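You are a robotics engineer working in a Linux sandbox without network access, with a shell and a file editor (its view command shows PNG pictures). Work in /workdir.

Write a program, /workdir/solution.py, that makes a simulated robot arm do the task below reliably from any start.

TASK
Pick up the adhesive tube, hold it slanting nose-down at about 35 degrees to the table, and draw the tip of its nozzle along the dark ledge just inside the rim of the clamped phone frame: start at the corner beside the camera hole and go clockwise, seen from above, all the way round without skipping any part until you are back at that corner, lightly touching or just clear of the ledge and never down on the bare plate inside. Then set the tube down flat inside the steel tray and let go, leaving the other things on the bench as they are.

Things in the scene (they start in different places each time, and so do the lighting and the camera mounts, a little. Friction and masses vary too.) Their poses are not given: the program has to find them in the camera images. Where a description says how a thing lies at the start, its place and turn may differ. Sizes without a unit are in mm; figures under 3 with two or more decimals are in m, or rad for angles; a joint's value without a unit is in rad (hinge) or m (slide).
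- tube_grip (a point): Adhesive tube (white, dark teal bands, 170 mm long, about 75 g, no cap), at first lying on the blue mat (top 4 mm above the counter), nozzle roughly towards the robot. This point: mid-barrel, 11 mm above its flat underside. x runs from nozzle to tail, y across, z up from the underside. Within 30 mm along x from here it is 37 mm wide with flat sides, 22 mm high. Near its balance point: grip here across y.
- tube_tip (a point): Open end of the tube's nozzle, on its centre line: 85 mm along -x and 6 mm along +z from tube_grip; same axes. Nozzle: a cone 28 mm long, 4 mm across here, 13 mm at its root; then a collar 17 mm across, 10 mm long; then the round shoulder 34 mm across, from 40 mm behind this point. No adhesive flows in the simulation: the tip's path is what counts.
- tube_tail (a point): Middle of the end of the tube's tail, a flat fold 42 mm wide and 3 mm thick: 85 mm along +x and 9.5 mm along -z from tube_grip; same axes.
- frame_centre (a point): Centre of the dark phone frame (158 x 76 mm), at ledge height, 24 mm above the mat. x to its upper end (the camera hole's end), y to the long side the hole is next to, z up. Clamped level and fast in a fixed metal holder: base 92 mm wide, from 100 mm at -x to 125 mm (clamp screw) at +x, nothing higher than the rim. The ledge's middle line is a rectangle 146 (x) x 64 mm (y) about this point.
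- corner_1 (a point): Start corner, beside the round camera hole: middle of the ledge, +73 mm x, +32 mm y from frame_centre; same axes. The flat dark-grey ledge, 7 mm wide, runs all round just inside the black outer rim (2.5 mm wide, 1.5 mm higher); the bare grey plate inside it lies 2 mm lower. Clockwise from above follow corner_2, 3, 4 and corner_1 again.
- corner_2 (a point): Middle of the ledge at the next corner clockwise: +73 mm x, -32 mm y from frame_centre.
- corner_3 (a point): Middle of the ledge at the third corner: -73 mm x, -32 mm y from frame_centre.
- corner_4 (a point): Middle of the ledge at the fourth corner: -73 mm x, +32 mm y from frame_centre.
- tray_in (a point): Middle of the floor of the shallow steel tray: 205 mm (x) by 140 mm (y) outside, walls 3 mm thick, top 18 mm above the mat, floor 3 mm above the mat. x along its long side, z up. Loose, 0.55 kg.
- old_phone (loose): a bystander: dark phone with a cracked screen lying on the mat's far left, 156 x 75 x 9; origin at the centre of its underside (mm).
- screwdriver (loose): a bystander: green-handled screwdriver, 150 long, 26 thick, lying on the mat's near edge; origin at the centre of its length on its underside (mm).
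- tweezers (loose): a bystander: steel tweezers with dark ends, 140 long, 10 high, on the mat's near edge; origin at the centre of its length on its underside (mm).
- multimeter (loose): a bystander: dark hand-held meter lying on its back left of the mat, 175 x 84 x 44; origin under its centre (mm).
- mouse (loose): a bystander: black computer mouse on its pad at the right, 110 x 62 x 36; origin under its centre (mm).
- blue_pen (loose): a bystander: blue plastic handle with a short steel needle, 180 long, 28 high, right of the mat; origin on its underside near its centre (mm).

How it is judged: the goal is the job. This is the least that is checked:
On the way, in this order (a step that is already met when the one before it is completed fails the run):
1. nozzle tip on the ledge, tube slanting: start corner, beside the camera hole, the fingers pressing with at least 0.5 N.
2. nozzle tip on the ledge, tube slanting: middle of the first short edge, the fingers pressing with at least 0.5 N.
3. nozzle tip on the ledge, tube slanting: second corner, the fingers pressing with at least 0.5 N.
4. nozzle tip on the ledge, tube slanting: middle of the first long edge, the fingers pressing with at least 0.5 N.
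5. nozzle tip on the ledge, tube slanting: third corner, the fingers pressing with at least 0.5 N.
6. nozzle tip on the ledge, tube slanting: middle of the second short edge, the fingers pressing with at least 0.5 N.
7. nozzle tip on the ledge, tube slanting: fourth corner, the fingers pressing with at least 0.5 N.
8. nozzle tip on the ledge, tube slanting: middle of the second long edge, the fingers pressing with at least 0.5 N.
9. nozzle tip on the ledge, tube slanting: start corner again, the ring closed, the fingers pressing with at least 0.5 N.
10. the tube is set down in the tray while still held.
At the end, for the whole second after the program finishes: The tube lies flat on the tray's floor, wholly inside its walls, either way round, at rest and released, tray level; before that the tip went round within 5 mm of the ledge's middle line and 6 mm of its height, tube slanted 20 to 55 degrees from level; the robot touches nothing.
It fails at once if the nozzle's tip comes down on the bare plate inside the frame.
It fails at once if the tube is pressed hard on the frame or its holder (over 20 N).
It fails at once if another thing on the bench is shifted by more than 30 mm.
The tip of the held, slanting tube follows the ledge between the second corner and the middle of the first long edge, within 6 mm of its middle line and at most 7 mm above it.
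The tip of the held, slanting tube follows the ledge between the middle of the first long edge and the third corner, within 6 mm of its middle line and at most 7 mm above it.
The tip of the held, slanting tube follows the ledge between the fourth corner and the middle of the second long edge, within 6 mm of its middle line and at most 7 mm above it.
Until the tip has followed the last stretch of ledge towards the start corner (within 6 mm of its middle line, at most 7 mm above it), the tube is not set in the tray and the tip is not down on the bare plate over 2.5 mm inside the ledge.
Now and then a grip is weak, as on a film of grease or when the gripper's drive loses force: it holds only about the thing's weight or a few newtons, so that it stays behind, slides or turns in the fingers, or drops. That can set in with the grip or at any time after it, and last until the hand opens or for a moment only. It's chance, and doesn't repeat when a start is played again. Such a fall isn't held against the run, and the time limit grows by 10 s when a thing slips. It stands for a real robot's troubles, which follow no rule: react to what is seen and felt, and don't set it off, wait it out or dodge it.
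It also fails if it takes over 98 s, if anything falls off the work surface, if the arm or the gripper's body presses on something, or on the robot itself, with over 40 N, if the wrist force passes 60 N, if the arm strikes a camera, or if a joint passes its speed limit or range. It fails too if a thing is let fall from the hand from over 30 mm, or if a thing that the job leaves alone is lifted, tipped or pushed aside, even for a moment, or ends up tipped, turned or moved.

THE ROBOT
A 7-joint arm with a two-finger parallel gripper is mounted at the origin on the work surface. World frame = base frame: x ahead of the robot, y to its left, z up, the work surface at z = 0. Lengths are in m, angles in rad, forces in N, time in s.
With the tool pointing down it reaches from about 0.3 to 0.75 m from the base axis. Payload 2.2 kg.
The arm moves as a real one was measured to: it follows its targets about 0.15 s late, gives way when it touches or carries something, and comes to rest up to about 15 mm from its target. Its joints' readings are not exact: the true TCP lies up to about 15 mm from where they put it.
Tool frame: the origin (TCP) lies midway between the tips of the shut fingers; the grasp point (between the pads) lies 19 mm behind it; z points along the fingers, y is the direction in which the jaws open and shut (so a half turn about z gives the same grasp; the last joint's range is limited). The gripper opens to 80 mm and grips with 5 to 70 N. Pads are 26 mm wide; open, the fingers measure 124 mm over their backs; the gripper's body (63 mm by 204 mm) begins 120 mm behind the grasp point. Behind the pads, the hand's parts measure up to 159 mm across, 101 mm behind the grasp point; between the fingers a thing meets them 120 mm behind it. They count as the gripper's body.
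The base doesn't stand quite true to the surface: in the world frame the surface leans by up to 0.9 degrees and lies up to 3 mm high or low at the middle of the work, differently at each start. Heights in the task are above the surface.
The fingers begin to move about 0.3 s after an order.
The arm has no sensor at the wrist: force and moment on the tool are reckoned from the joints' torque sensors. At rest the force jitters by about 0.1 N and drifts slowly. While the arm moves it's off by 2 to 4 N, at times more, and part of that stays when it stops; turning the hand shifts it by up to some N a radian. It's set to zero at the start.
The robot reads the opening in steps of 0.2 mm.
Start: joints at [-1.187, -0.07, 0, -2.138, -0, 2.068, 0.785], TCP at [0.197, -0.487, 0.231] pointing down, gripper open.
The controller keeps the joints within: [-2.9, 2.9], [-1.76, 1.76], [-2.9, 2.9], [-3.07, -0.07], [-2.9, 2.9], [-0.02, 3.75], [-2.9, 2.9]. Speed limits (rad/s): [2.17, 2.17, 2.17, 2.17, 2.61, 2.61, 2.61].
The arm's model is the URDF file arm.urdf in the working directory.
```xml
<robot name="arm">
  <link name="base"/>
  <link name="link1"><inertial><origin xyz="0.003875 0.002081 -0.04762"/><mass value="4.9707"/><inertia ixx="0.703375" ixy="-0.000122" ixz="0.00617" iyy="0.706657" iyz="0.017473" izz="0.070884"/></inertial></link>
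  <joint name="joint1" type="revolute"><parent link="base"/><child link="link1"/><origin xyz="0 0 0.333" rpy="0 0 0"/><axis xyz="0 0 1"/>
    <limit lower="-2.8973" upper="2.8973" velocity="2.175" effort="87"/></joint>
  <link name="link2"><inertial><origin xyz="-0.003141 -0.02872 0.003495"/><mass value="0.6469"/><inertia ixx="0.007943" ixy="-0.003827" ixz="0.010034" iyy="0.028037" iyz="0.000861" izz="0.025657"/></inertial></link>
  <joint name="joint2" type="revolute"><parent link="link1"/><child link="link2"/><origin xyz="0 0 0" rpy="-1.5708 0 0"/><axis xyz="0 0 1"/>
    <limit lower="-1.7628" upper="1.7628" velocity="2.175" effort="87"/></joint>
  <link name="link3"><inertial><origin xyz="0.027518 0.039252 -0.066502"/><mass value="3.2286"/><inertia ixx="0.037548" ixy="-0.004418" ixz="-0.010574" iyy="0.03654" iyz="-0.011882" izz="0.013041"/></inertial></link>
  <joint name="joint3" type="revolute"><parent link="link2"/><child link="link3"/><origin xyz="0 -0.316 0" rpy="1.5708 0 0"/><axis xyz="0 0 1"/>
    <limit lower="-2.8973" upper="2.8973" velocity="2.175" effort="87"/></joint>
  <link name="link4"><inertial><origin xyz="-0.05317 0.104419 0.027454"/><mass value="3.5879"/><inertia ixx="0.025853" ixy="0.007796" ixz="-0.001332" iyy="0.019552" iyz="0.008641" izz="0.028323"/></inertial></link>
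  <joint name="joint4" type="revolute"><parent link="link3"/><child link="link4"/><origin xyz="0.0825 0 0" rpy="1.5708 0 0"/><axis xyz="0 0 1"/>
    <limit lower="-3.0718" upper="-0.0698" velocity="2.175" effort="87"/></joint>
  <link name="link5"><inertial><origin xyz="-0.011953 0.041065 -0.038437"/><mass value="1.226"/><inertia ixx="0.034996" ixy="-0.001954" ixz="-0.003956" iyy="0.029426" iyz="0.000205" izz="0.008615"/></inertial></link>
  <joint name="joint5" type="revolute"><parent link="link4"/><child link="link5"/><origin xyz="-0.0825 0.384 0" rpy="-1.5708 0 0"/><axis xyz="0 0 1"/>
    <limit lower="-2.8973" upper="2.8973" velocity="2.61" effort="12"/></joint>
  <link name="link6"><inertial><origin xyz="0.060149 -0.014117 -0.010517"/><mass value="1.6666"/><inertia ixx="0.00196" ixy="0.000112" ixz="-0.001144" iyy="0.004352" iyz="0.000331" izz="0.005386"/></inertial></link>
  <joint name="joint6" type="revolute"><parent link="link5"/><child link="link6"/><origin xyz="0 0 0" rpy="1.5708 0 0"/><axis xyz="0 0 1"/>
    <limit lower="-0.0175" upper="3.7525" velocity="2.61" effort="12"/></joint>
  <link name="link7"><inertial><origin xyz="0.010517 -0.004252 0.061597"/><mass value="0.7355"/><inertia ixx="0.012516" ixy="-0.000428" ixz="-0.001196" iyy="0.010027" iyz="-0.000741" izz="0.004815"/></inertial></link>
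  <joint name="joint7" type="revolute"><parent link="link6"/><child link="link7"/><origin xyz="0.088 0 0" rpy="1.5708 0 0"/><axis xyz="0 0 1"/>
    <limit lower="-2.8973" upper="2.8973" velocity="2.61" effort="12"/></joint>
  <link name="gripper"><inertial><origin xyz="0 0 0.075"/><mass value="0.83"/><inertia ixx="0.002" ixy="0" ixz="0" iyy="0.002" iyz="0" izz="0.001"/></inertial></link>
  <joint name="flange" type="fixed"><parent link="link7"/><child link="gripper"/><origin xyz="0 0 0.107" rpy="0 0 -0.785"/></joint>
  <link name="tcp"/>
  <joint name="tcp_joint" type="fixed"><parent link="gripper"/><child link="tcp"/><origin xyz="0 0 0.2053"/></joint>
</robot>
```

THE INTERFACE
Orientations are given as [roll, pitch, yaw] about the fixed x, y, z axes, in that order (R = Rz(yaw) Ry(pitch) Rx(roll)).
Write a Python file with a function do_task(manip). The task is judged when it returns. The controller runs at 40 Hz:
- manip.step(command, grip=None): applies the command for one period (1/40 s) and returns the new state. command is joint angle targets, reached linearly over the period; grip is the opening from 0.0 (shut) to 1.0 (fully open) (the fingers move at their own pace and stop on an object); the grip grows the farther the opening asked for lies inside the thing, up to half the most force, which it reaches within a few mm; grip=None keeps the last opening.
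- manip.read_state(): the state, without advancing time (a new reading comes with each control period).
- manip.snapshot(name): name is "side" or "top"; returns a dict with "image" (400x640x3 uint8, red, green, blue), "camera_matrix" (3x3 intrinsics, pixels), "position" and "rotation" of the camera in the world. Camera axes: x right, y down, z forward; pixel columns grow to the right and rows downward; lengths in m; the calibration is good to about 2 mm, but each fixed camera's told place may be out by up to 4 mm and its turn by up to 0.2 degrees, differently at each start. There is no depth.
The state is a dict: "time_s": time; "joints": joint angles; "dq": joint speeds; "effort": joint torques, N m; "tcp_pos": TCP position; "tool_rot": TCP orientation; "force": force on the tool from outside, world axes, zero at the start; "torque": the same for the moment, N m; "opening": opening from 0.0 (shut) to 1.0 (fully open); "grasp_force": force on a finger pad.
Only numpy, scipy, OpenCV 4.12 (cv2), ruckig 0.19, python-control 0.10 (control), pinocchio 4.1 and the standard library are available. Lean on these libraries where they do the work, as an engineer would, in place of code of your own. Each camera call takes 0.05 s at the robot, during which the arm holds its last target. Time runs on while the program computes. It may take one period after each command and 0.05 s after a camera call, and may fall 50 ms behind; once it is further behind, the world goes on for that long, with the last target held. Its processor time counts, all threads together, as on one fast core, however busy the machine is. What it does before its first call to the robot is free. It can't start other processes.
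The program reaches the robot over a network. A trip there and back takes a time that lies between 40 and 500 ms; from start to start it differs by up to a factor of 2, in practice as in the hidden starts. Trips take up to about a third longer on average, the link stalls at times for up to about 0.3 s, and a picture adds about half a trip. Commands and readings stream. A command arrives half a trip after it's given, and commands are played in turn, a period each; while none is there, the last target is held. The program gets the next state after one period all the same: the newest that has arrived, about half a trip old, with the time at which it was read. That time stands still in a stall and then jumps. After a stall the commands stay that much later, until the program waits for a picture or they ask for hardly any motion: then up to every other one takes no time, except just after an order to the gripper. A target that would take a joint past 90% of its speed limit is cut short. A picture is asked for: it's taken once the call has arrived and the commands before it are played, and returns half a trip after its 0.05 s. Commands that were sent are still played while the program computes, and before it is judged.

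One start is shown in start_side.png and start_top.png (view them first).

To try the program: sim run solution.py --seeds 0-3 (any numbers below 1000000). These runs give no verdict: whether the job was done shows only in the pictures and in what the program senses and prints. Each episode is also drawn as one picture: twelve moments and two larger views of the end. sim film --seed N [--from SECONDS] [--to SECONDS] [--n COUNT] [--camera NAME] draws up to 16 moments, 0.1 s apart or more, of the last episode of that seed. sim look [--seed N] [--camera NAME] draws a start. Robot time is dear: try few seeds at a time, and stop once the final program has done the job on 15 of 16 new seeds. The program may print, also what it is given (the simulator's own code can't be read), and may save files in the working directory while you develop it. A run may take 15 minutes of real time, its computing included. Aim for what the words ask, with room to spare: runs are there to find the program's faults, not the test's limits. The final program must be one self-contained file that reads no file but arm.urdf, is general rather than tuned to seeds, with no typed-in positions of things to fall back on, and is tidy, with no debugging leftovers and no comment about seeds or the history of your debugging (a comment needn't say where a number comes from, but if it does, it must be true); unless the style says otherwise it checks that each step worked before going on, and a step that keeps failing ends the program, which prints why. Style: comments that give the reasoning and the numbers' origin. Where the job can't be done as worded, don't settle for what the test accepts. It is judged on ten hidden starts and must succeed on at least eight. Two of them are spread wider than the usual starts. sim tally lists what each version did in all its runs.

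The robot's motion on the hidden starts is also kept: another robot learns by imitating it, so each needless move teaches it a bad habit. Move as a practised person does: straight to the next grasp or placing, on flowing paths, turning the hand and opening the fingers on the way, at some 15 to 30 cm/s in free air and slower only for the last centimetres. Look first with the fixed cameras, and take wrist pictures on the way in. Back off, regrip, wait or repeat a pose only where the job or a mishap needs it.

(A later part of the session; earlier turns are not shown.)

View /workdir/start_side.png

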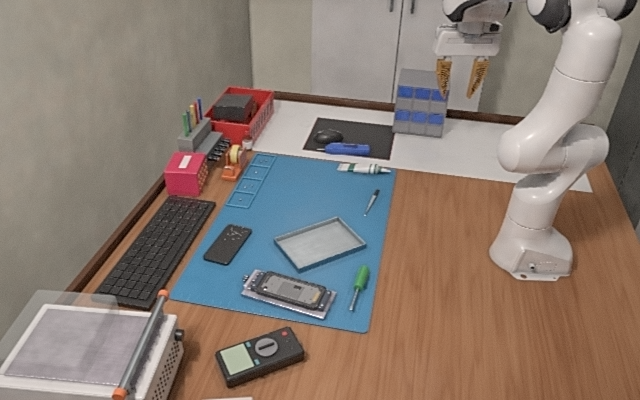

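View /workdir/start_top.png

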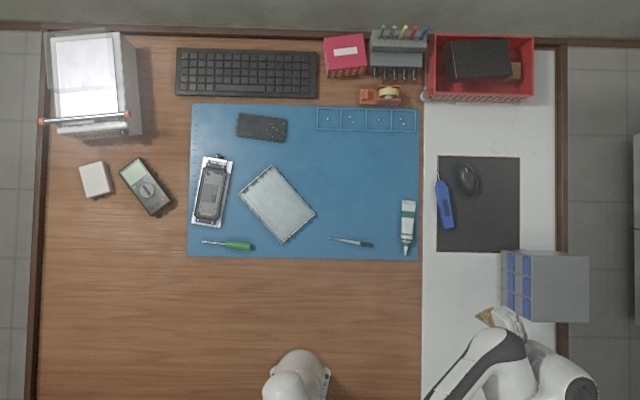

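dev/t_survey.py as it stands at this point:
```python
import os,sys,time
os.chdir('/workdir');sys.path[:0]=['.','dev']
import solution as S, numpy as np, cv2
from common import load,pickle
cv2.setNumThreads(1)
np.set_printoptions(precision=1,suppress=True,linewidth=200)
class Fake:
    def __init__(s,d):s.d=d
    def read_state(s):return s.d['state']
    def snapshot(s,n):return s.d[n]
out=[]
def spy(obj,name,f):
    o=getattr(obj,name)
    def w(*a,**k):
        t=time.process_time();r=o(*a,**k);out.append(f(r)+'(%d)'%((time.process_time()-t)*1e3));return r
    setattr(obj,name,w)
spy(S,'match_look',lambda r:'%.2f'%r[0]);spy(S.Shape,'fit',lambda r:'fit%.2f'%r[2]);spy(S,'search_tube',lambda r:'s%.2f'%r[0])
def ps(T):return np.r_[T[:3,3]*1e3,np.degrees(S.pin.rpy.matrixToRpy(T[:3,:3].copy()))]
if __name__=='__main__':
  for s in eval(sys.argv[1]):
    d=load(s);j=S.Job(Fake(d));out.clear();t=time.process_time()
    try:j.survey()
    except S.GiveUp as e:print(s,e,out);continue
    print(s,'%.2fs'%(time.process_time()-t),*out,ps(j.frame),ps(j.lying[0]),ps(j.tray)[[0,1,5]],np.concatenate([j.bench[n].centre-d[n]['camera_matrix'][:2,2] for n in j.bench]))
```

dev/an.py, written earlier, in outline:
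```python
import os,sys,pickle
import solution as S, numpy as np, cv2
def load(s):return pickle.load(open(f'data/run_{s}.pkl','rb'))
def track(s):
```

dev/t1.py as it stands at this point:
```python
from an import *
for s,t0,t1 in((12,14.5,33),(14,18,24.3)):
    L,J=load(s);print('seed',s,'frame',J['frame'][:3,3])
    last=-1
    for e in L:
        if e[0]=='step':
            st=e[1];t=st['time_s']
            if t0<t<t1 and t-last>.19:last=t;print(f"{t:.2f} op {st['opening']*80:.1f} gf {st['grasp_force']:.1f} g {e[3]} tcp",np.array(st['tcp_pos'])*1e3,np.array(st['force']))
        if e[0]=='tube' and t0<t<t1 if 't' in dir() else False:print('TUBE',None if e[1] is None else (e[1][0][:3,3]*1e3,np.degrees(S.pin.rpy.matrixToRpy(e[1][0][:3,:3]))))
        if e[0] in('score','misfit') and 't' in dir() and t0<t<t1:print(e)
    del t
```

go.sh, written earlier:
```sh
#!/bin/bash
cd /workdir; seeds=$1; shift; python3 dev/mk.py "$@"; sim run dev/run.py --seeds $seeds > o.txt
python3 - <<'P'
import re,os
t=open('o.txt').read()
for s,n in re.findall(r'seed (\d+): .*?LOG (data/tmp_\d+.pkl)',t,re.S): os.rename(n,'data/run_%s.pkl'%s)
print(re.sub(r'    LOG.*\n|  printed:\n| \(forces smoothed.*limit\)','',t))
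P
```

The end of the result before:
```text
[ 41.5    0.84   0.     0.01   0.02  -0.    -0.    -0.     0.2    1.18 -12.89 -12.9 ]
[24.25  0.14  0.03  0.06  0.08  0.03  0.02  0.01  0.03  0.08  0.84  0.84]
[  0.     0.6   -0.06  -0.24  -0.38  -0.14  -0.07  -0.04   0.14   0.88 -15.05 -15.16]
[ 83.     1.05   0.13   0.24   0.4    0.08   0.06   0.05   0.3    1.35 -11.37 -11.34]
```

```bash
cd /workdir && export OMP_NUM_THREADS=1 OPENBLAS_NUM_THREADS=1; cat > dev/t4.py <<'E'
from t_survey import *
from multiprocessing import Pool
import matplotlib; matplotlib.use('Agg'); import matplotlib.pyplot as plt
def one(s):
    d=load(s);j=S.Job(Fake(d));j.survey()
    return np.r_[ps(j.frame)[[0,1,5]],ps(j.lying[0])[[0,1,5]],ps(j.tray)[[0,1,5]],j.mat[0][:2,3]*1e3,j.mat[1]*1e3]
with Pool(4) as p:R=np.array(p.map(one,range(84)))
np.save('dev/places.npy',R)
print(R.min(0),R.max(0),sep='\n')
f,a=plt.subplots(2,3,figsize=(18,11))
for k in range(3):
    x,y,t=R[:,3*k:3*k+3].T;a[0,k].quiver(-y,x,-np.sin(np.radians(t)),np.cos(np.radians(t)));a[0,k].set_aspect(1);a[1,k].plot(-y,t,'.')
plt.tight_layout();plt.savefig('m.png')
E
python3 dev/t4.py
```

View /workdir/m.png

```text
[ 472.6 -283.8  -22.8  455.2 -292.1  -50.9  467.4 -274.9 -178.5  583.3   -7.2  233.   351.7]
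[629.1 278.3  22.5 630.6 309.9  44.6 677.1 267.7 178.5 598.    7.1 237.6 356.7]
```

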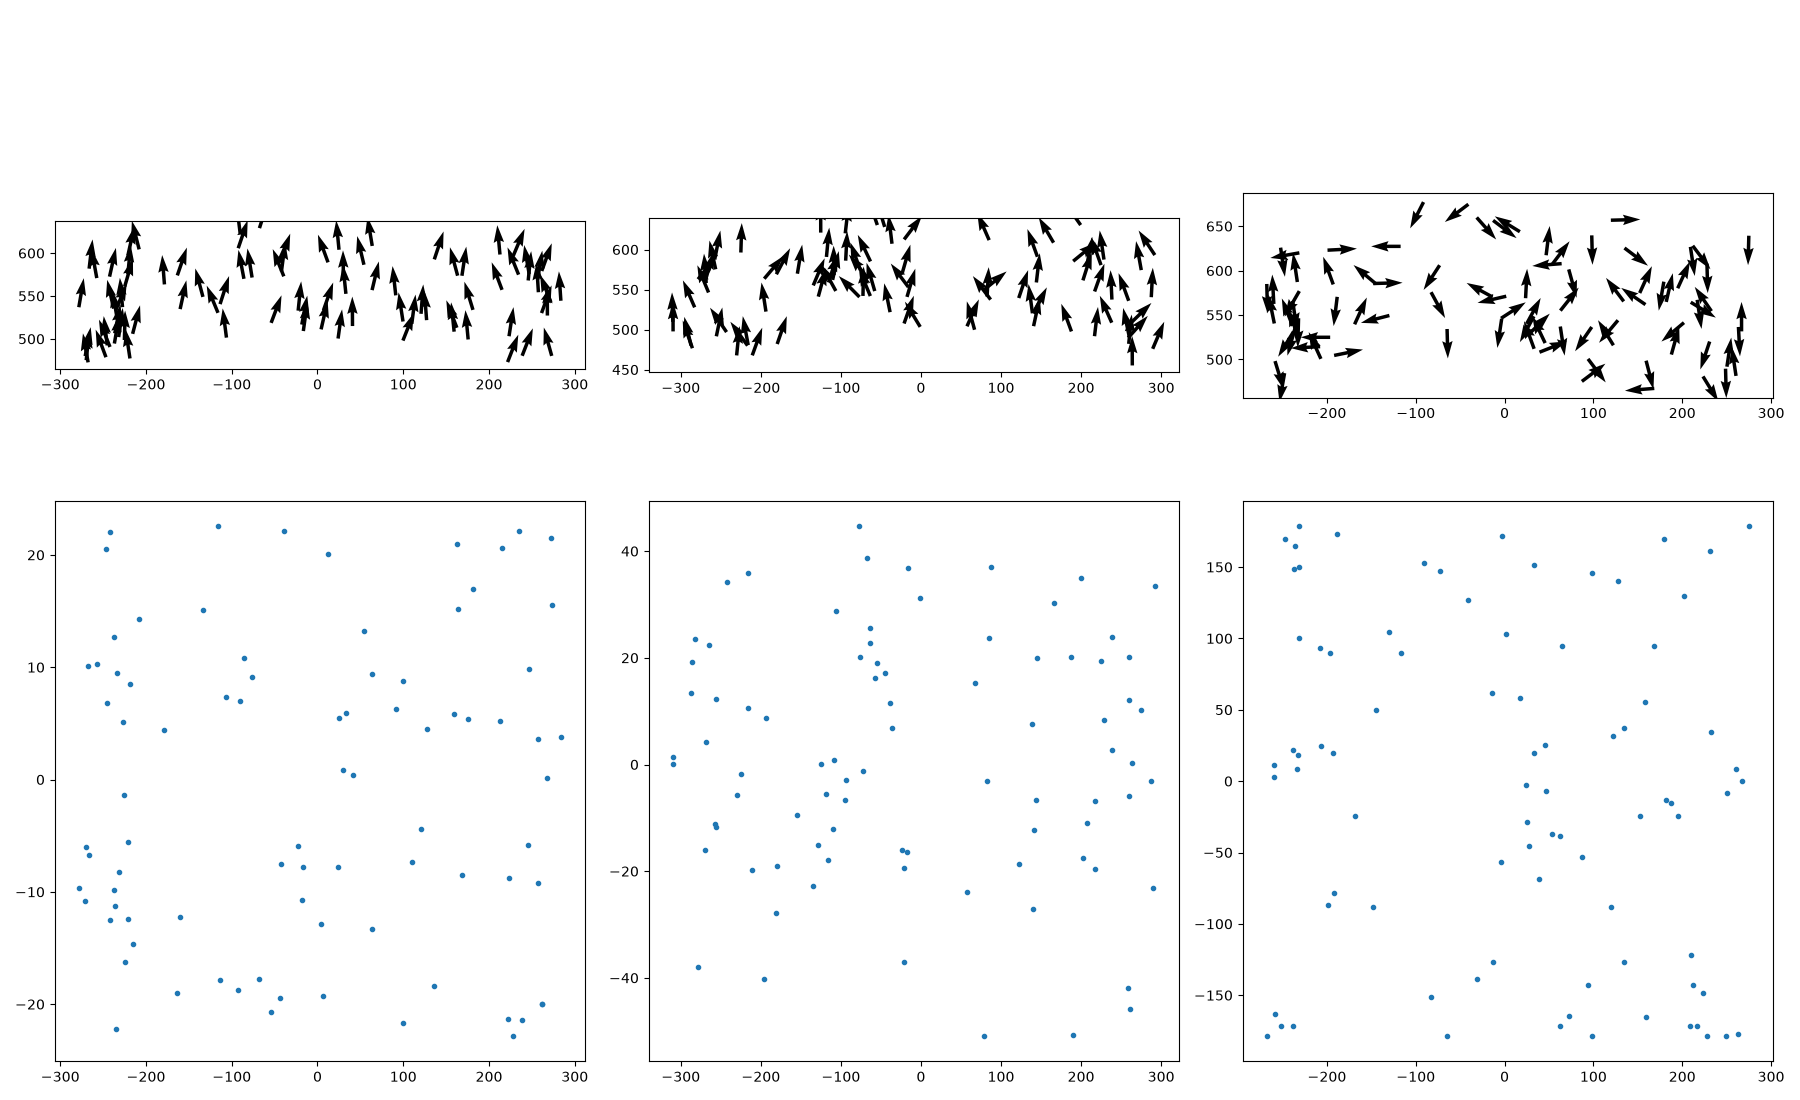

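```bash
cd /workdir && export OMP_NUM_THREADS=1 OPENBLAS_NUM_THREADS=1; cat > dev/t5.py <<'E'
from t_survey import *
d=load(0);j=S.Job(Fake(d));j.survey()
j.hand.seat=S.rigid((0,0,-.008))@S.HAND_DOWN
q0=np.array([0,.3,0,-2.1,0,2.4,.785]);j.arm.state=dict(j.arm.state,joints=q0)
print('frame: slant at centre / min,max slant / min q4 / max q6 / lowest wrist z')
for x in(.42,.44,.46,.48,.5,.55,.62,.68):
  row=[]
  for y in(-.3,-.15,0,.15,.3):
    res=[]
    for yaw in(-45,0,45):
        j.frame=S.rigid((x,y,.028),(0,0,yaw*S.DEG))
        try:
            w=j.drawing_wrist();q=q0.copy();q[4:]=w;Q=np.array([j.hand.place_point(q,j.hand.tip(),c) for c in S.apply(j.frame,S.RING)])
            sl=[np.degrees(np.arcsin(j.hand.tube(p)[2,0])) for p in Q];res.append((min(sl),max(sl),Q[:,3].min(),Q[:,5].max()))
        except S.GiveUp as e:res.append((np.nan,)*4)
    r=np.array(res);row.append('%4.0f-%2.0f q4 %.2f q6 %.2f'%(r[:,0].min(),r[:,1].max(),r[:,2].min(),r[:,3].max()))
  print(x,' | '.join(row))
bad=[]
for x in(.40,.45,.55,.65,.70,.73):
  for y in(-.33,-.15,0,.15,.33):
    for yaw in range(-90,91,15):
      for z in(0,.1):
        g=S.rigid((x,y,z),(0,0,yaw*S.DEG))@S.HAND_DOWN
        try:j.hand.place_tool(q0,[g,g@S.HALF_TURN])
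        except S.GiveUp:bad.append((x,y,z))
print(sorted(set(bad)))
E
python3 dev/t5.py
```

```text
frame: slant at centre / min,max slant / min q4 / max q6 / lowest wrist z
0.42   31-38 q4 -2.81 q6 3.48 |   22-32 q4 -2.92 q6 3.40 |  nan-nan q4 nan q6 nan |  nan-nan q4 nan q6 nan |   31-37 q4 -2.88 q6 3.63
0.44   31-38 q4 -2.76 q6 3.46 |   26-37 q4 -2.92 q6 3.55 |   23-28 q4 -2.92 q6 3.29 |   23-32 q4 -2.93 q6 3.52 |   31-37 q4 -2.83 q6 3.60
0.46   31-39 q4 -2.71 q6 3.43 |   31-38 q4 -2.92 q6 3.53 |   26-32 q4 -2.91 q6 3.39 |   26-36 q4 -2.91 q6 3.64 |   31-37 q4 -2.78 q6 3.58
0.48   31-39 q4 -2.66 q6 3.41 |   31-38 q4 -2.86 q6 3.50 |   32-38 q4 -2.91 q6 3.53 |   31-37 q4 -2.90 q6 3.60 |   31-37 q4 -2.73 q6 3.55
0.5   31-39 q4 -2.60 q6 3.38 |   31-38 q4 -2.80 q6 3.47 |   31-38 q4 -2.85 q6 3.50 |   31-38 q4 -2.84 q6 3.56 |   31-38 q4 -2.68 q6 3.53
0.55   30-39 q4 -2.46 q6 3.31 |   31-39 q4 -2.65 q6 3.40 |   31-38 q4 -2.69 q6 3.42 |   31-38 q4 -2.67 q6 3.45 |   31-38 q4 -2.54 q6 3.46
0.62   30-40 q4 -2.24 q6 3.20 |   30-39 q4 -2.42 q6 3.29 |   31-39 q4 -2.46 q6 3.31 |   30-39 q4 -2.43 q6 3.31 |   30-39 q4 -2.29 q6 3.29
0.68   29-41 q4 -2.02 q6 3.09 |   30-40 q4 -2.20 q6 3.18 |   30-39 q4 -2.25 q6 3.20 |   30-40 q4 -2.21 q6 3.19 |   30-40 q4 -2.05 q6 3.14
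[]
```

```bash
cd /workdir && export OMP_NUM_THREADS=1 OPENBLAS_NUM_THREADS=1; python3 - <<'E'
import numpy as np,pickle
R=np.load('dev/places.npy');r=np.hypot(R[:,0],R[:,1]);np.set_printoptions(precision=0,suppress=True,linewidth=200)
for i in np.argsort(r)[:5]:print('near',i,R[i,:9])
for i in np.argsort(-r)[:5]:print('far',i,R[i,:9])
print(pickle.load(open('data/plan.pkl','rb')))
E
```

```text
near 32 [ 500.  -24.   -8.  537. -239.    3.  536.  236.  164.]
near 11 [ 498. -100.  -22.  574. -275.   10.  585.  145.   50.]
near 27 [ 509.   17.   -8.  588.  258.  -11.  565. -182.  -13.]
near 51 [ 511.   -4.  -13.  482. -260.   -6.  584.  193.   20.]
near 74 [ 501.  106.    7.  581. -225.   19.  585.  268. -179.]
far 16 [ 582.  266.   -7.  548.   58.   16.  567. -217. -172.]
far 45 [ 604.  208.   14.  541.  -83.   -3.  608. -228. -179.]
far 52 [ 597. -228.  -23.  548.  106.   29.  540.  259.   11.]
far 7 [ 597.  221.  -12.  568.  109.    1.  490. -249. -179.]
far 40 [ 579. -261.  -20.  564.  196.  -40.  607.  -53.  -37.]
{12: (1, 50, 42, 14), 13: (0, 35, 42, 14), 14: (2, 15, 37.0, 16), 15: (4, 30, 42, 14), 16: (0, 0, 38, 14), 17: (3, 95, 36.8, 400)}
```

```bash
cd /workdir && export OMP_NUM_THREADS=1 OPENBLAS_NUM_THREADS=1; python3 - <<'E'
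import pickle
p=pickle.load(open('data/plan.pkl','rb'));p.update({32:(3,60,40,14),27:(1,90,40,14),51:(1,60,37.0,9)});pickle.dump(p,open('data/plan.pkl','wb'))
E
dev/go.sh 12,14,27,32,51 slip
```

```text
seed 12: ran (48.94 s, 1.58 s of it while the program computed)
  peaks: {'wrist_N': 15.38, 'joint_speed': 0.5}
    PLAN (1, 50, 42, 14)
    the tip met the ledge +0.4 mm from where the cameras put it
    edge 1: tip 1.2 mm from the corner, 2.8 mm above the ledge
    15.8 s: the grip gave way
    the tip met the ledge +0.8 mm from where the cameras put it
    edge 2: tip 0.4 mm from the corner, 1.8 mm above the ledge
    edge 3: tip 0.2 mm from the corner, 1.9 mm above the ledge
    edge 4: tip 0.1 mm from the corner, 2.6 mm above the ledge
    the tube has moved in the fingers
    the tube lies 11 mm from the tray's nearest wall
    done
seed 14: ran (57.88 s, 1.51 s of it while the program computed)
  peaks: {'wrist_N': 10.36, 'joint_speed': 0.43}
    PLAN (2, 15, 37.0, 16)
    6.4 s: the grip gave way
    the tip met the ledge +0.2 mm from where the cameras put it
    edge 1: tip 0.4 mm from the corner, 3.2 mm above the ledge
    edge 2: tip 0.7 mm from the corner, 2.4 mm above the ledge
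    24.4 s: the grip gave way
    33.0 s: the grip gave way
    34.1 s: the tube fell
    the tip met the ledge +0.5 mm from where the cameras put it
    edge 3: tip 0.2 mm from the corner, 2.4 mm above the ledge
    edge 4: tip 0.1 mm from the corner, 2.7 mm above the ledge
    the tube lies 12 mm from the tray's nearest wall
    done
seed 27: ran (47.88 s, 1.56 s of it while the program computed)
  peaks: {'wrist_N': 12.38, 'joint_speed': 0.52}
    PLAN (1, 90, 40, 14)
    the tip met the ledge -0.2 mm from where the cameras put it
    edge 1: tip 1.2 mm from the corner, 2.4 mm above the ledge
    17.4 s: the grip gave way
    the tip met the ledge -1.2 mm from where the cameras put it
    edge 2: tip 0.9 mm from the corner, 1.8 mm above the ledge
    edge 3: tip 0.6 mm from the corner, 2.5 mm above the ledge
    edge 4: tip 0.8 mm from the corner, 2.1 mm above the ledge
    the tube lies 14 mm from the tray's nearest wall
    done
seed 32: ran (42.72 s, 1.43 s of it while the program computed)
  peaks: {'wrist_N': 11.16, 'joint_speed': 0.57}
    PLAN (3, 60, 40, 14)
    the tip met the ledge +1.3 mm from where the cameras put it
    edge 1: tip 0.9 mm from the corner, 1.6 mm above the ledge
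    edge 2: tip 1.0 mm from the corner, 3.2 mm above the ledge
    edge 3: tip 0.6 mm from the corner, 2.8 mm above the ledge
    20.5 s: the grip gave way
    the tip met the ledge +0.3 mm from where the cameras put it
    edge 4: tip 1.4 mm from the corner, 1.9 mm above the ledge
    the tube lies 13 mm from the tray's nearest wall
    done
seed 51: ran (44.17 s, 1.17 s of it while the program computed)
  peaks: {'wrist_N': 11.94, 'joint_speed': 0.44}
    PLAN (1, 60, 37.0, 9)
    the tip met the ledge +0.1 mm from where the cameras put it
    edge 1: tip 1.2 mm from the corner, 3.1 mm above the ledge
    15.1 s: the grip gave way
    the tube has moved in the fingers
    the tip met the ledge +0.7 mm from where the cameras put it
    edge 2: tip 0.3 mm from the corner, 2.7 mm above the ledge
    edge 3: tip 1.6 mm from the corner, 3.5 mm above the ledge
    edge 4: tip 0.9 mm from the corner, 2.1 mm above the ledge
    the tube lies 13 mm from the tray's nearest wall
    done
seed 12 drawn, picture: /workdir/pics/film_115_12.png
seed 14 drawn, picture: /workdir/pics/film_115_14.png
seed 27 drawn, picture: /workdir/pics/film_115_27.png
seed 32 drawn, picture: /workdir/pics/film_115_32.png
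seed 51 drawn, picture: /workdir/pics/film_115_51.png
5 run
```

```bash
cd /workdir && export OMP_NUM_THREADS=1 OPENBLAS_NUM_THREADS=1; cat > dev/t1.py <<'E'
from an import *
for s,t0,t1 in eval(sys.argv[1]):
    L,J=load(s);print('seed',s,'frame',J['frame'][:3,3])
    last=-1;t=0
    for e in L:
        if e[0]=='step':
            st=e[1];t=st['time_s']
            if t0<t<t1 and t-last>.14:last=t;print(f"{t:.2f} op {st['opening']*80:.1f} gf {st['grasp_force']:.1f} g {e[3]} tcp",np.array(st['tcp_pos'])*1e3,np.array(st['force']))
        if e[0]=='tube' and t0<t<t1:print('TUBE',None if e[1] is None else (e[1][0][:3,3]*1e3,np.degrees(S.pin.rpy.matrixToRpy(e[1][0][:3,:3]))))
        if e[0] in('score','misfit') and t0<t<t1:print(e)
E
python3 dev/t1.py "[(14,5.3,9.5),(14,28,38)]"; sim film --seed 14 --from 27 --to 42 --n 16 --camera side; sim tally | tail -3
```

View /workdir/pics/film_115_32.png

View /workdir/pics/film_115_14.png

```text
seed 14 frame [ 0.53 -0.18  0.03]
5.33 op 74.0 gf 3.0 g 0.0 tcp [590.82  93.23   7.4 ] [-2.27  0.87  5.12]
5.47 op 74.0 gf 4.7 g 0.0 tcp [590.64  93.19   7.07] [-1.37  0.    8.48]
5.62 op 74.0 gf 0.2 g None tcp [590.97  93.23   8.16] [ 0.35  1.09 -3.36]
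5.78 op 71.3 gf 0.0 g None tcp [590.35  93.14  10.89] [ 2.38 -0.03 -1.86]
5.92 op 57.6 gf 0.0 g None tcp [589.93  93.07  11.04] [ 1.84 -0.52 -1.45]
6.07 op 43.6 gf 0.0 g None tcp [589.83  93.05  10.98] [ 1.96 -0.58 -1.2 ]
6.22 op 34.5 gf 34.9 g None tcp [589.78  93.05  10.95] [ 1.77 -0.46 -0.88]
6.38 op 35.3 gf 11.8 g None tcp [589.79  93.05  10.95] [ 1.64 -0.52 -1.12]
6.53 op 35.7 gf 9.0 g None tcp [589.8   93.04  11.24] [ 2.12 -0.43 -2.5 ]
6.67 op 35.3 gf 9.0 g None tcp [589.99  93.05  16.4 ] [ 0.89  2.5  -2.11]
6.82 op 29.6 gf 2.5 g None tcp [589.3   92.91  24.5 ] [-0.64 -2.15 -1.08]
6.97 op 22.1 gf 9.0 g None tcp [587.36  92.48  27.08] [-0.74 -0.74 -0.25]
7.12 op 22.3 gf 9.0 g None tcp [587.07  92.43  26.87] [-0.44 -0.31 -1.02]
7.30 op 22.3 gf 9.0 g 0.725 tcp [587.14  92.46  26.92] [-0.49 -0.53 -1.36]
7.45 op 22.3 gf 9.0 g 0.725 tcp [587.15  92.45  26.93] [-1.   -0.54 -1.45]
7.60 op 22.3 gf 9.0 g None tcp [587.15  92.45  26.93] [-0.87 -0.48 -1.33]
7.75 op 28.5 gf 0.0 g None tcp [587.14  92.45  26.92] [-0.32 -0.3  -1.98]
7.90 op 42.8 gf 0.0 g None tcp [587.15  92.45  26.94] [-0.49 -0.59 -1.61]
8.04 op 55.8 gf 0.0 g 0.725 tcp [587.15  92.45  26.93] [-0.37 -0.5  -1.74]
8.18 op 57.9 gf 0.0 g 0.725 tcp [587.14  92.45  26.92] [-0.16 -0.18 -1.74]
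8.32 op 57.9 gf 0.0 g 0.725 tcp [587.11  92.44  27.48] [-1.36  0.74 -0.9 ]
8.47 op 57.9 gf 0.0 g 0.725 tcp [587.31  92.47  35.42] [ 0.31  1.57 -1.75]
8.62 op 57.9 gf 0.0 g 0.725 tcp [588.01  92.54  56.39] [-0.25  0.74 -1.34]
8.80 op 57.9 gf 0.0 g 0.725 tcp [587.51  92.42  90.18] [-0.4   0.88 -1.68]
('score', np.float32(1.2894529))
('misfit', np.float64(0.21660018848126383))
TUBE (array([584.43,  98.29,  15.34]), array([-0.04, -0.31, -2.56]))
9.18 op 57.9 gf 0.0 g 0.9249999999999999 tcp [585.26  92.04  99.64] [ 1.52  0.93 -2.22]
9.32 op 57.9 gf 0.0 g 0.9249999999999999 tcp [585.27  92.03  99.64] [ 1.12  0.64 -2.14]
9.47 op 57.9 gf 0.0 g 0.9249999999999999 tcp [585.27  92.03  99.64] [ 1.43  0.82 -1.84]
seed 14 frame [ 0.53 -0.18  0.03]
28.05 op 57.9 gf 0.0 g None tcp [ 319.4  -121.42  194.83] [1.09 0.79 1.37]
('score', np.float32(1.2321126))
('score', np.float32(1.2314289))
('score', np.float32(1.2314355))
('misfit', np.float64(0.21072311057107468))
TUBE (array([415.78, -91.47,  15.03]), array([   0.41,    0.04, -103.42]))
28.88 op 57.9 gf 0.0 g 0.9249999999999999 tcp [ 302.66 -115.98  203.07] [ 1.76  0.61 -0.56]
29.03 op 57.9 gf 0.0 g 0.9249999999999999 tcp [ 302.66 -115.98  203.07] [ 1.83  0.76 -0.42]
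29.18 op 57.9 gf 0.0 g 0.9249999999999999 tcp [ 302.65 -116.03  203.05] [ 1.89  0.72 -0.23]
29.33 op 58.7 gf 0.0 g 0.9249999999999999 tcp [ 305.11 -116.24  200.68] [0.11 0.86 0.29]
29.48 op 70.9 gf 0.0 g 0.9249999999999999 tcp [ 313.9  -115.11  192.34] [-1.41  1.18  1.61]
29.68 op 74.0 gf 0.0 g 0.9249999999999999 tcp [ 330.45 -112.52  177.2 ] [0.21 0.35 0.19]
29.83 op 74.0 gf 0.0 g 0.9249999999999999 tcp [ 342.36 -110.62  166.52] [-0.22  1.67 -0.47]
29.98 op 74.0 gf 0.0 g 0.9249999999999999 tcp [ 353.76 -108.74  156.54] [-1.19  0.75 -0.06]
30.13 op 74.0 gf 0.0 g 0.9249999999999999 tcp [ 365.88 -106.53  145.84] [-0.86  0.5  -0.32]
30.28 op 74.0 gf 0.0 g 0.9249999999999999 tcp [ 378.27 -104.31  134.51] [-0.21  1.91 -0.03]
30.46 op 74.0 gf 0.0 g 0.9249999999999999 tcp [ 392.77 -101.84  121.26] [-0.65  1.69 -0.43]
30.61 op 74.0 gf 0.0 g 0.9249999999999999 tcp [405.08 -99.72 109.98] [-1.08  1.07  1.29]
30.76 op 74.0 gf 0.0 g 0.9249999999999999 tcp [415.39 -97.92  97.47] [1.88 1.36 0.42]
30.90 op 74.0 gf 0.0 g 0.9249999999999999 tcp [419.5  -97.13  81.83] [0.48 0.5  1.44]
31.06 op 74.0 gf 0.0 g 0.9249999999999999 tcp [419.89 -96.61  61.42] [-0.05  1.12  0.82]
31.21 op 74.0 gf 0.0 g 0.9249999999999999 tcp [419.91 -96.11  42.14] [-0.47  2.01 -0.67]
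31.36 op 74.0 gf 0.0 g 0.9249999999999999 tcp [420.28 -95.81  26.45] [ 1.3   1.12 -1.02]
31.51 op 74.0 gf 0.0 g 0.9249999999999999 tcp [420.44 -95.65  18.2 ] [ 1.6   2.42 -0.71]
31.66 op 74.0 gf 0.0 g 0.9249999999999999 tcp [420.61 -95.59  13.93] [0.61 2.49 0.93]
31.82 op 74.0 gf 0.0 g 0.9249999999999999 tcp [420.58 -95.49   9.55] [1.74 2.4  0.83]
31.96 op 74.0 gf 2.8 g 0.0 tcp [420.83 -95.44   5.65] [0.52 3.63 4.87]
32.11 op 74.0 gf 4.1 g 0.0 tcp [421.02 -95.47   5.13] [-1.95  3.78  7.57]
32.25 op 74.0 gf 4.9 g 0.0 tcp [421.13 -95.48   4.88] [-2.59  3.37  9.12]
32.40 op 74.0 gf 0.0 g None tcp [421.19 -95.51   7.98] [-0.52  2.62 -2.24]
32.56 op 63.2 gf 0.0 g None tcp [421.4  -95.56   9.4 ] [-0.72  2.74 -3.6 ]
32.71 op 48.4 gf 0.0 g None tcp [421.33 -95.54   9.37] [-0.73  3.   -3.43]
32.86 op 33.9 gf 35.3 g None tcp [421.28 -95.53   9.35] [-0.9   2.8  -3.26]
33.01 op 33.7 gf 35.0 g None tcp [421.28 -95.53   9.35] [-0.66  2.86 -3.57]
33.16 op 35.7 gf 9.0 g None tcp [421.28 -95.54   9.36] [-0.76  3.03 -3.87]
33.31 op 35.7 gf 8.9 g None tcp [421.57 -95.6   10.98] [ 0.01  2.72 -5.39]
33.46 op 34.9 gf 8.9 g None tcp [421.59 -95.62  16.99] [ 0.79  0.19 -3.06]
33.60 op 34.1 gf 8.9 g None tcp [420.45 -95.37  20.17] [-0.22 -0.3  -3.21]
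33.76 op 34.1 gf 8.9 g None tcp [419.79 -95.22  20.32] [ 0.59  0.55 -2.21]
33.90 op 34.1 gf 8.9 g None tcp [419.81 -95.23  20.36] [-0.05  0.27 -2.91]
34.06 op 28.3 gf 10.4 g None tcp [420.9  -95.42  23.77] [2.35 0.54 1.46]
34.21 op 3.7 gf 0.0 g None tcp [424.27 -94.56  37.23] [ 2.4   2.42 -1.85]
34.46 op 0.4 gf 0.0 g None tcp [440.68 -76.86  54.52] [ 1.52  3.72 -0.31]
34.63 op 0.4 gf 0.0 g 0.725 tcp [441.78 -74.27  55.13] [ 0.5   0.63 -1.8 ]
34.80 op 0.4 gf 0.0 g 0.725 tcp [440.95 -74.38  53.87] [ 2.4  -0.79 -1.68]
34.96 op 0.4 gf 0.0 g 0.725 tcp [441.19 -74.43  54.27] [ 2.39 -0.32 -1.85]
35.11 op 4.5 gf 0.0 g 0.725 tcp [443.1  -74.75  61.53] [-0.35  1.09 -2.54]
35.25 op 17.6 gf 0.0 g 0.725 tcp [443.75 -74.88  78.02] [-0.16  1.93 -0.74]
('score', np.float32(1.1689962))
('misfit', np.float64(0.23410224498782117))
TUBE (array([430.38, -93.43,  15.51]), array([   0.48,    0.34, -111.89]))
35.75 op 57.7 gf 0.0 g 0.9249999999999999 tcp [441.68 -74.55  97.88] [ 0.51  0.99 -1.87]
35.89 op 57.9 gf 0.0 g 0.9249999999999999 tcp [441.67 -74.56  97.87] [ 0.02  0.73 -1.83]
36.05 op 57.9 gf 0.0 g 0.9249999999999999 tcp [441.7  -74.56  97.89] [ 0.12  0.92 -2.06]
36.19 op 58.7 gf 0.0 g 0.9249999999999999 tcp [442.25 -76.46  97.94] [ 0.5   2.99 -0.74]
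36.34 op 70.9 gf 0.0 g 0.9249999999999999 tcp [439.63 -84.65  97.07] [0.11 4.05 0.09]
36.50 op 73.8 gf 0.0 g 0.9249999999999999 tcp [435.58 -94.4   92.72] [ 2.22  1.8  -0.75]
36.65 op 74.0 gf 0.0 g 0.9249999999999999 tcp [433.95 -97.81  78.96] [-0.51  0.55 -1.48]
36.80 op 74.0 gf 0.0 g 0.9249999999999999 tcp [434.2  -98.22  59.62] [-0.32  1.33 -0.85]
36.95 op 74.0 gf 0.0 g 0.9249999999999999 tcp [434.12 -97.96  39.83] [ 1.1   1.72 -0.11]
37.09 op 74.0 gf 0.0 g 0.9249999999999999 tcp [434.49 -97.7   23.49] [ 0.46 -0.29 -0.96]
37.24 op 74.0 gf 0.0 g 0.9249999999999999 tcp [434.77 -97.55  12.96] [-0.21  1.3   1.38]
37.40 op 74.0 gf 0.0 g 0.9249999999999999 tcp [434.62 -97.41   7.73] [1.19 0.4  0.46]
37.55 op 74.0 gf 3.4 g 0.0 tcp [435.21 -97.49   5.57] [-2.25  0.73  7.26]
37.69 op 74.0 gf 3.7 g 0.0 tcp [435.14 -97.48   5.45] [-2.54  1.03  7.82]
37.83 op 74.0 gf 2.1 g 0.0 tcp [435.37 -97.53   6.02] [-1.56  0.05  3.9 ]
37.98 op 72.5 gf 0.0 g None tcp [435.01 -97.45   8.68] [ 1.61  1.1  -0.21]
picture: /workdir/pics/part_2_14.png
version 9, dev/run.py: 6 runs, on seeds 12-17; peak wrist force 17 N, highest fall 52 mm, largest shift of a thing to be left alone 0 mm
version 10, dev/run.py: 5 runs, on seeds 12,14,27,32,51; peak wrist force 15 N, highest fall 49 mm, largest shift of a thing to be left alone 74 mm
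The program as it stands hasn't run.
```

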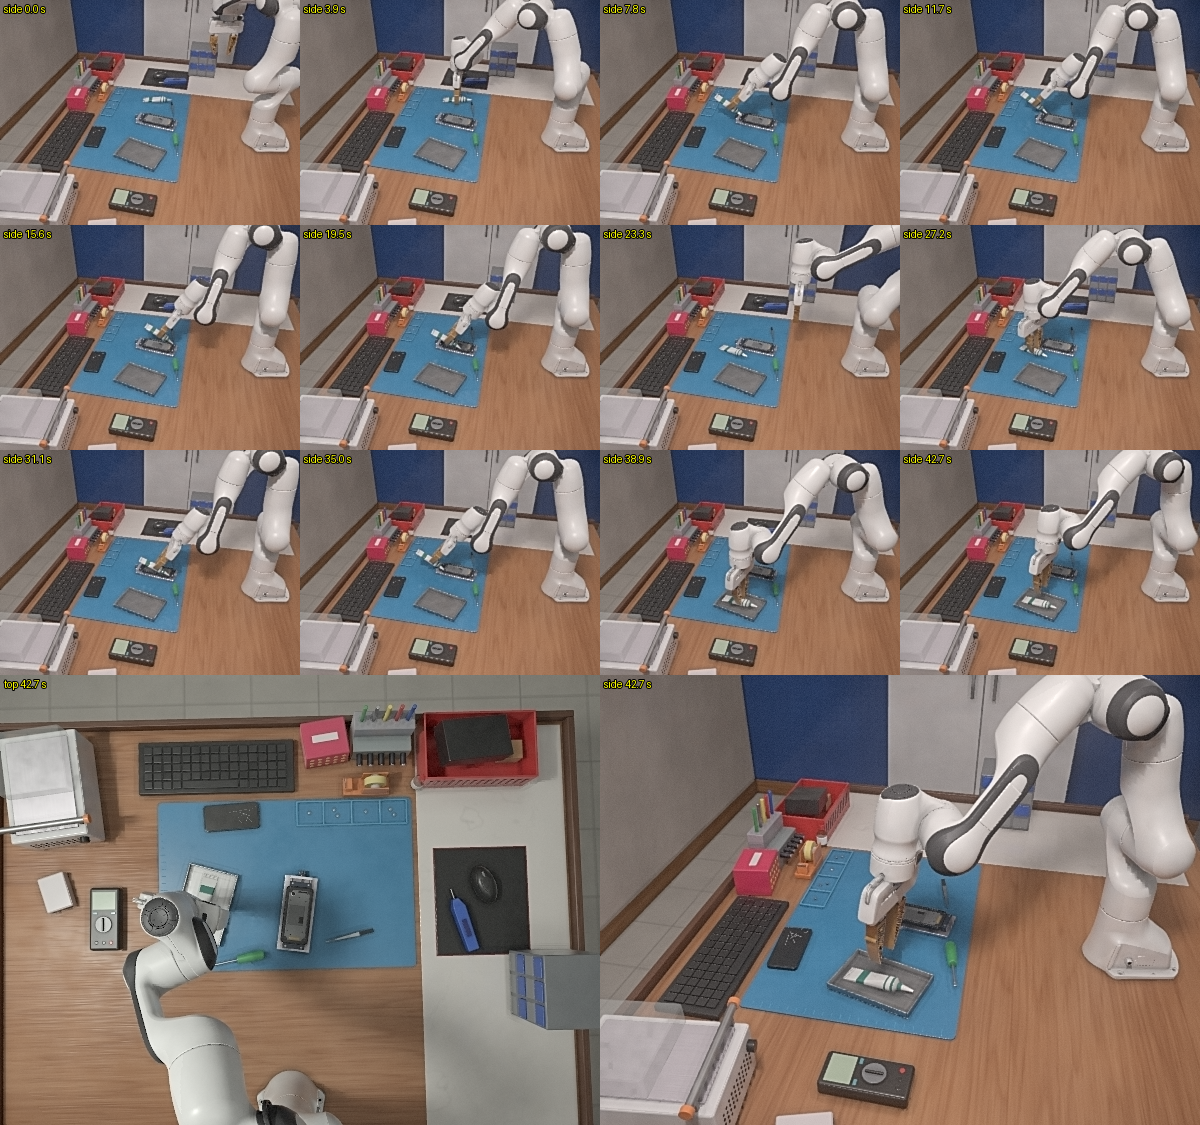

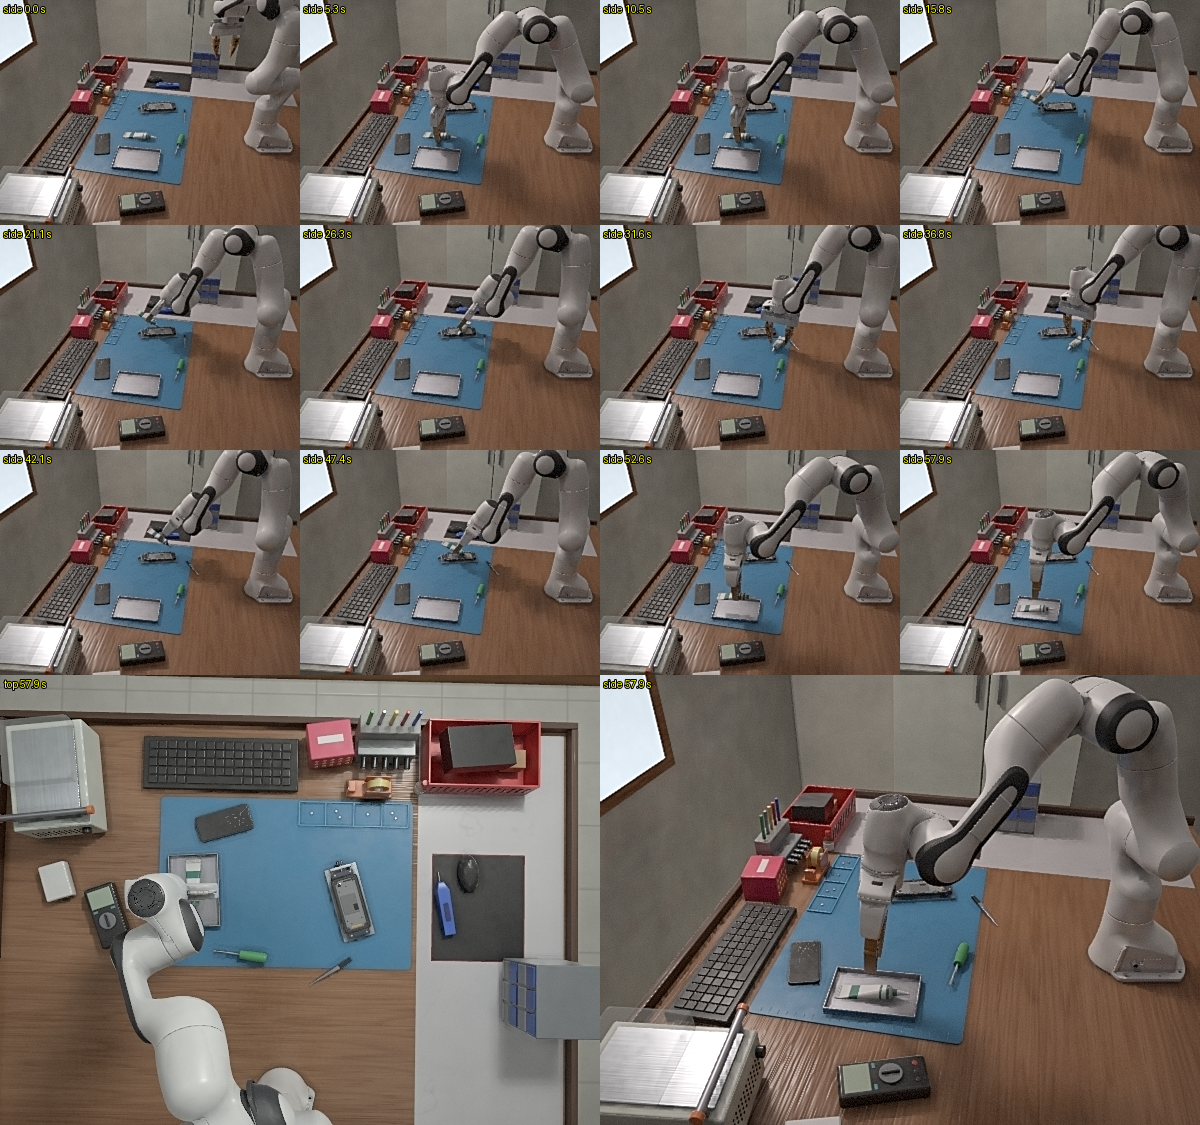

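```bash
cd /workdir && export OMP_NUM_THREADS=1 OPENBLAS_NUM_THREADS=1; python3 dev/t1.py "[(14,23.8,27.5),(8,5,8)]"; sim film --seed 14 --from 24 --to 28.5 --n 16 --camera top
```

View /workdir/pics/part_2_14.png

```text
seed 14 frame [ 0.53 -0.18  0.03]
23.82 op 33.7 gf 35.0 g 0.4625 tcp [ 549.02 -244.59   65.84] [-0.71 -0.39  0.66]
23.98 op 34.7 gf 18.0 g 0.0 tcp [ 546.97 -236.78   65.44] [ 0.54 -0.99 -1.15]
24.12 op 37.0 gf 0.3 g 0.0 tcp [ 544.56 -229.04   64.28] [ 2.26  1.88 -0.99]
24.27 op 37.0 gf 0.0 g 0.0 tcp [ 543.18 -221.65   64.16] [ 1.02 -1.04 -2.22]
24.42 op 34.9 gf 0.4 g 0.0 tcp [ 542.17 -214.57   64.93] [ 0.53 -1.1  -0.92]
24.57 op 20.5 gf 0.4 g None tcp [ 540.6  -206.32   65.59] [ 1.83 -0.8   0.37]
24.75 op 4.3 gf 35.7 g None tcp [ 537.11 -196.21   63.47] [ 0.14  0.51 -0.77]
24.90 op 1.0 gf 34.2 g None tcp [ 536.   -192.38   63.38] [0.44 1.23 0.72]
25.05 op 0.8 gf 34.6 g None tcp [ 536.46 -192.55   64.69] [ 0.27  1.8  -0.06]
25.20 op 0.8 gf 34.6 g None tcp [ 536.45 -192.54   64.7 ] [ 0.32  1.62 -0.21]
25.35 op 0.8 gf 34.6 g 0.725 tcp [ 536.45 -192.54   64.7 ] [ 0.2   1.75 -0.27]
25.50 op 0.8 gf 34.6 g 0.725 tcp [ 536.45 -192.54   64.7 ] [ 0.09  1.83 -0.32]
25.65 op 0.8 gf 34.6 g None tcp [ 536.45 -192.54   64.7 ] [ 0.06  1.54 -0.33]
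25.80 op 10.9 gf 5.6 g None tcp [ 536.46 -192.53   64.71] [-0.29  1.73 -0.58]
25.95 op 25.4 gf 5.9 g None tcp [ 536.46 -192.55   64.71] [ 0.1   2.1  -0.55]
26.10 op 40.3 gf 5.9 g None tcp [ 536.46 -192.55   64.71] [-0.11  1.71 -0.67]
26.25 op 54.8 gf 5.9 g None tcp [ 536.46 -192.54   64.71] [ 0.29  1.99 -0.46]
26.39 op 57.7 gf 5.9 g None tcp [ 536.45 -192.54   64.7 ] [ 0.47  1.62 -0.74]
26.54 op 57.9 gf 5.9 g None tcp [ 536.32 -192.48   64.68] [ 0.67  1.25 -0.82]
26.69 op 57.9 gf 5.7 g None tcp [ 535.94 -192.3    69.14] [ 2.45  0.45 -2.61]
26.84 op 57.9 gf 5.6 g None tcp [ 534.14 -191.71   84.31] [-0.91  0.72 -3.37]
26.99 op 57.9 gf 5.5 g None tcp [ 518.98 -186.89  100.03] [ 2.   -0.2  -2.12]
27.15 op 57.9 gf 5.5 g None tcp [ 489.95 -177.14  114.56] [ 1.28  0.25 -1.47]
27.30 op 57.9 gf 4.3 g None tcp [ 460.11 -167.17  128.67] [ 2.94 -0.05 -3.48]
27.44 op 57.9 gf 0.4 g None tcp [ 432.01 -158.04  141.53] [2.23 0.44 0.92]
seed 8 frame [ 0.59 -0.05  0.03]
5.01 op 74.0 gf 6.7 g None tcp [ 562.19 -201.56    7.45] [-0.2   3.21 14.71]
5.16 op 74.0 gf 0.0 g None tcp [ 562.64 -201.71   10.14] [4.66 1.5  0.59]
5.31 op 67.8 gf 0.0 g None tcp [ 562.21 -201.55   12.25] [ 4.7   0.45 -0.14]
5.46 op 53.5 gf 0.0 g None tcp [ 561.85 -201.42   12.02] [4.46 0.34 0.79]
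5.62 op 37.8 gf 0.0 g None tcp [ 561.82 -201.41   12.  ] [4.21 0.53 0.27]
5.77 op 34.5 gf 35.0 g None tcp [ 561.81 -201.42   12.  ] [4.39 0.22 0.14]
5.91 op 34.7 gf 18.3 g None tcp [ 561.83 -201.41   12.02] [4.34 0.32 0.29]
6.06 op 34.7 gf 17.8 g None tcp [ 562.03 -201.5    13.42] [ 4.29 -1.41 -2.18]
6.23 op 34.7 gf 17.8 g None tcp [ 561.89 -201.43   19.18] [ 4.9  -0.19 -2.32]
6.38 op 34.7 gf 17.8 g None tcp [ 560.26 -200.86   18.73] [ 4.38  2.08 -2.6 ]
6.54 op 34.7 gf 17.8 g None tcp [ 561.17 -201.17   28.2 ] [ 2.94 -1.01 -2.3 ]
('score', np.float32(0.66123265))
('score', np.float32(0.6535146))
('misfit', np.float64(0.30196237578515495))
TUBE (array([ 562.97, -200.77,   45.18]), array([  0.31,  -1.13, -19.59]))
7.01 op 34.7 gf 17.8 g None tcp [ 560.9  -201.07   40.81] [ 5.54  1.07 -2.64]
7.15 op 34.7 gf 17.8 g None tcp [ 560.86 -201.06   40.78] [ 5.37  1.28 -2.94]
7.31 op 34.7 gf 17.8 g None tcp [ 560.79 -201.04   40.73] [ 5.52  1.36 -2.89]
7.45 op 34.7 gf 17.8 g None tcp [ 560.63 -201.04   41.91] [ 5.66  0.77 -2.89]
7.60 op 34.7 gf 17.8 g None tcp [ 561.63 -201.45   52.32] [ 4.28  1.61 -1.7 ]
7.75 op 34.7 gf 17.8 g None tcp [ 562.1  -202.16   69.85] [ 4.29  1.03 -1.46]
7.90 op 34.7 gf 17.8 g None tcp [ 560.33 -203.12   76.05] [ 4.7   0.36 -0.42]
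picture: /workdir/pics/part_3_14.png
```

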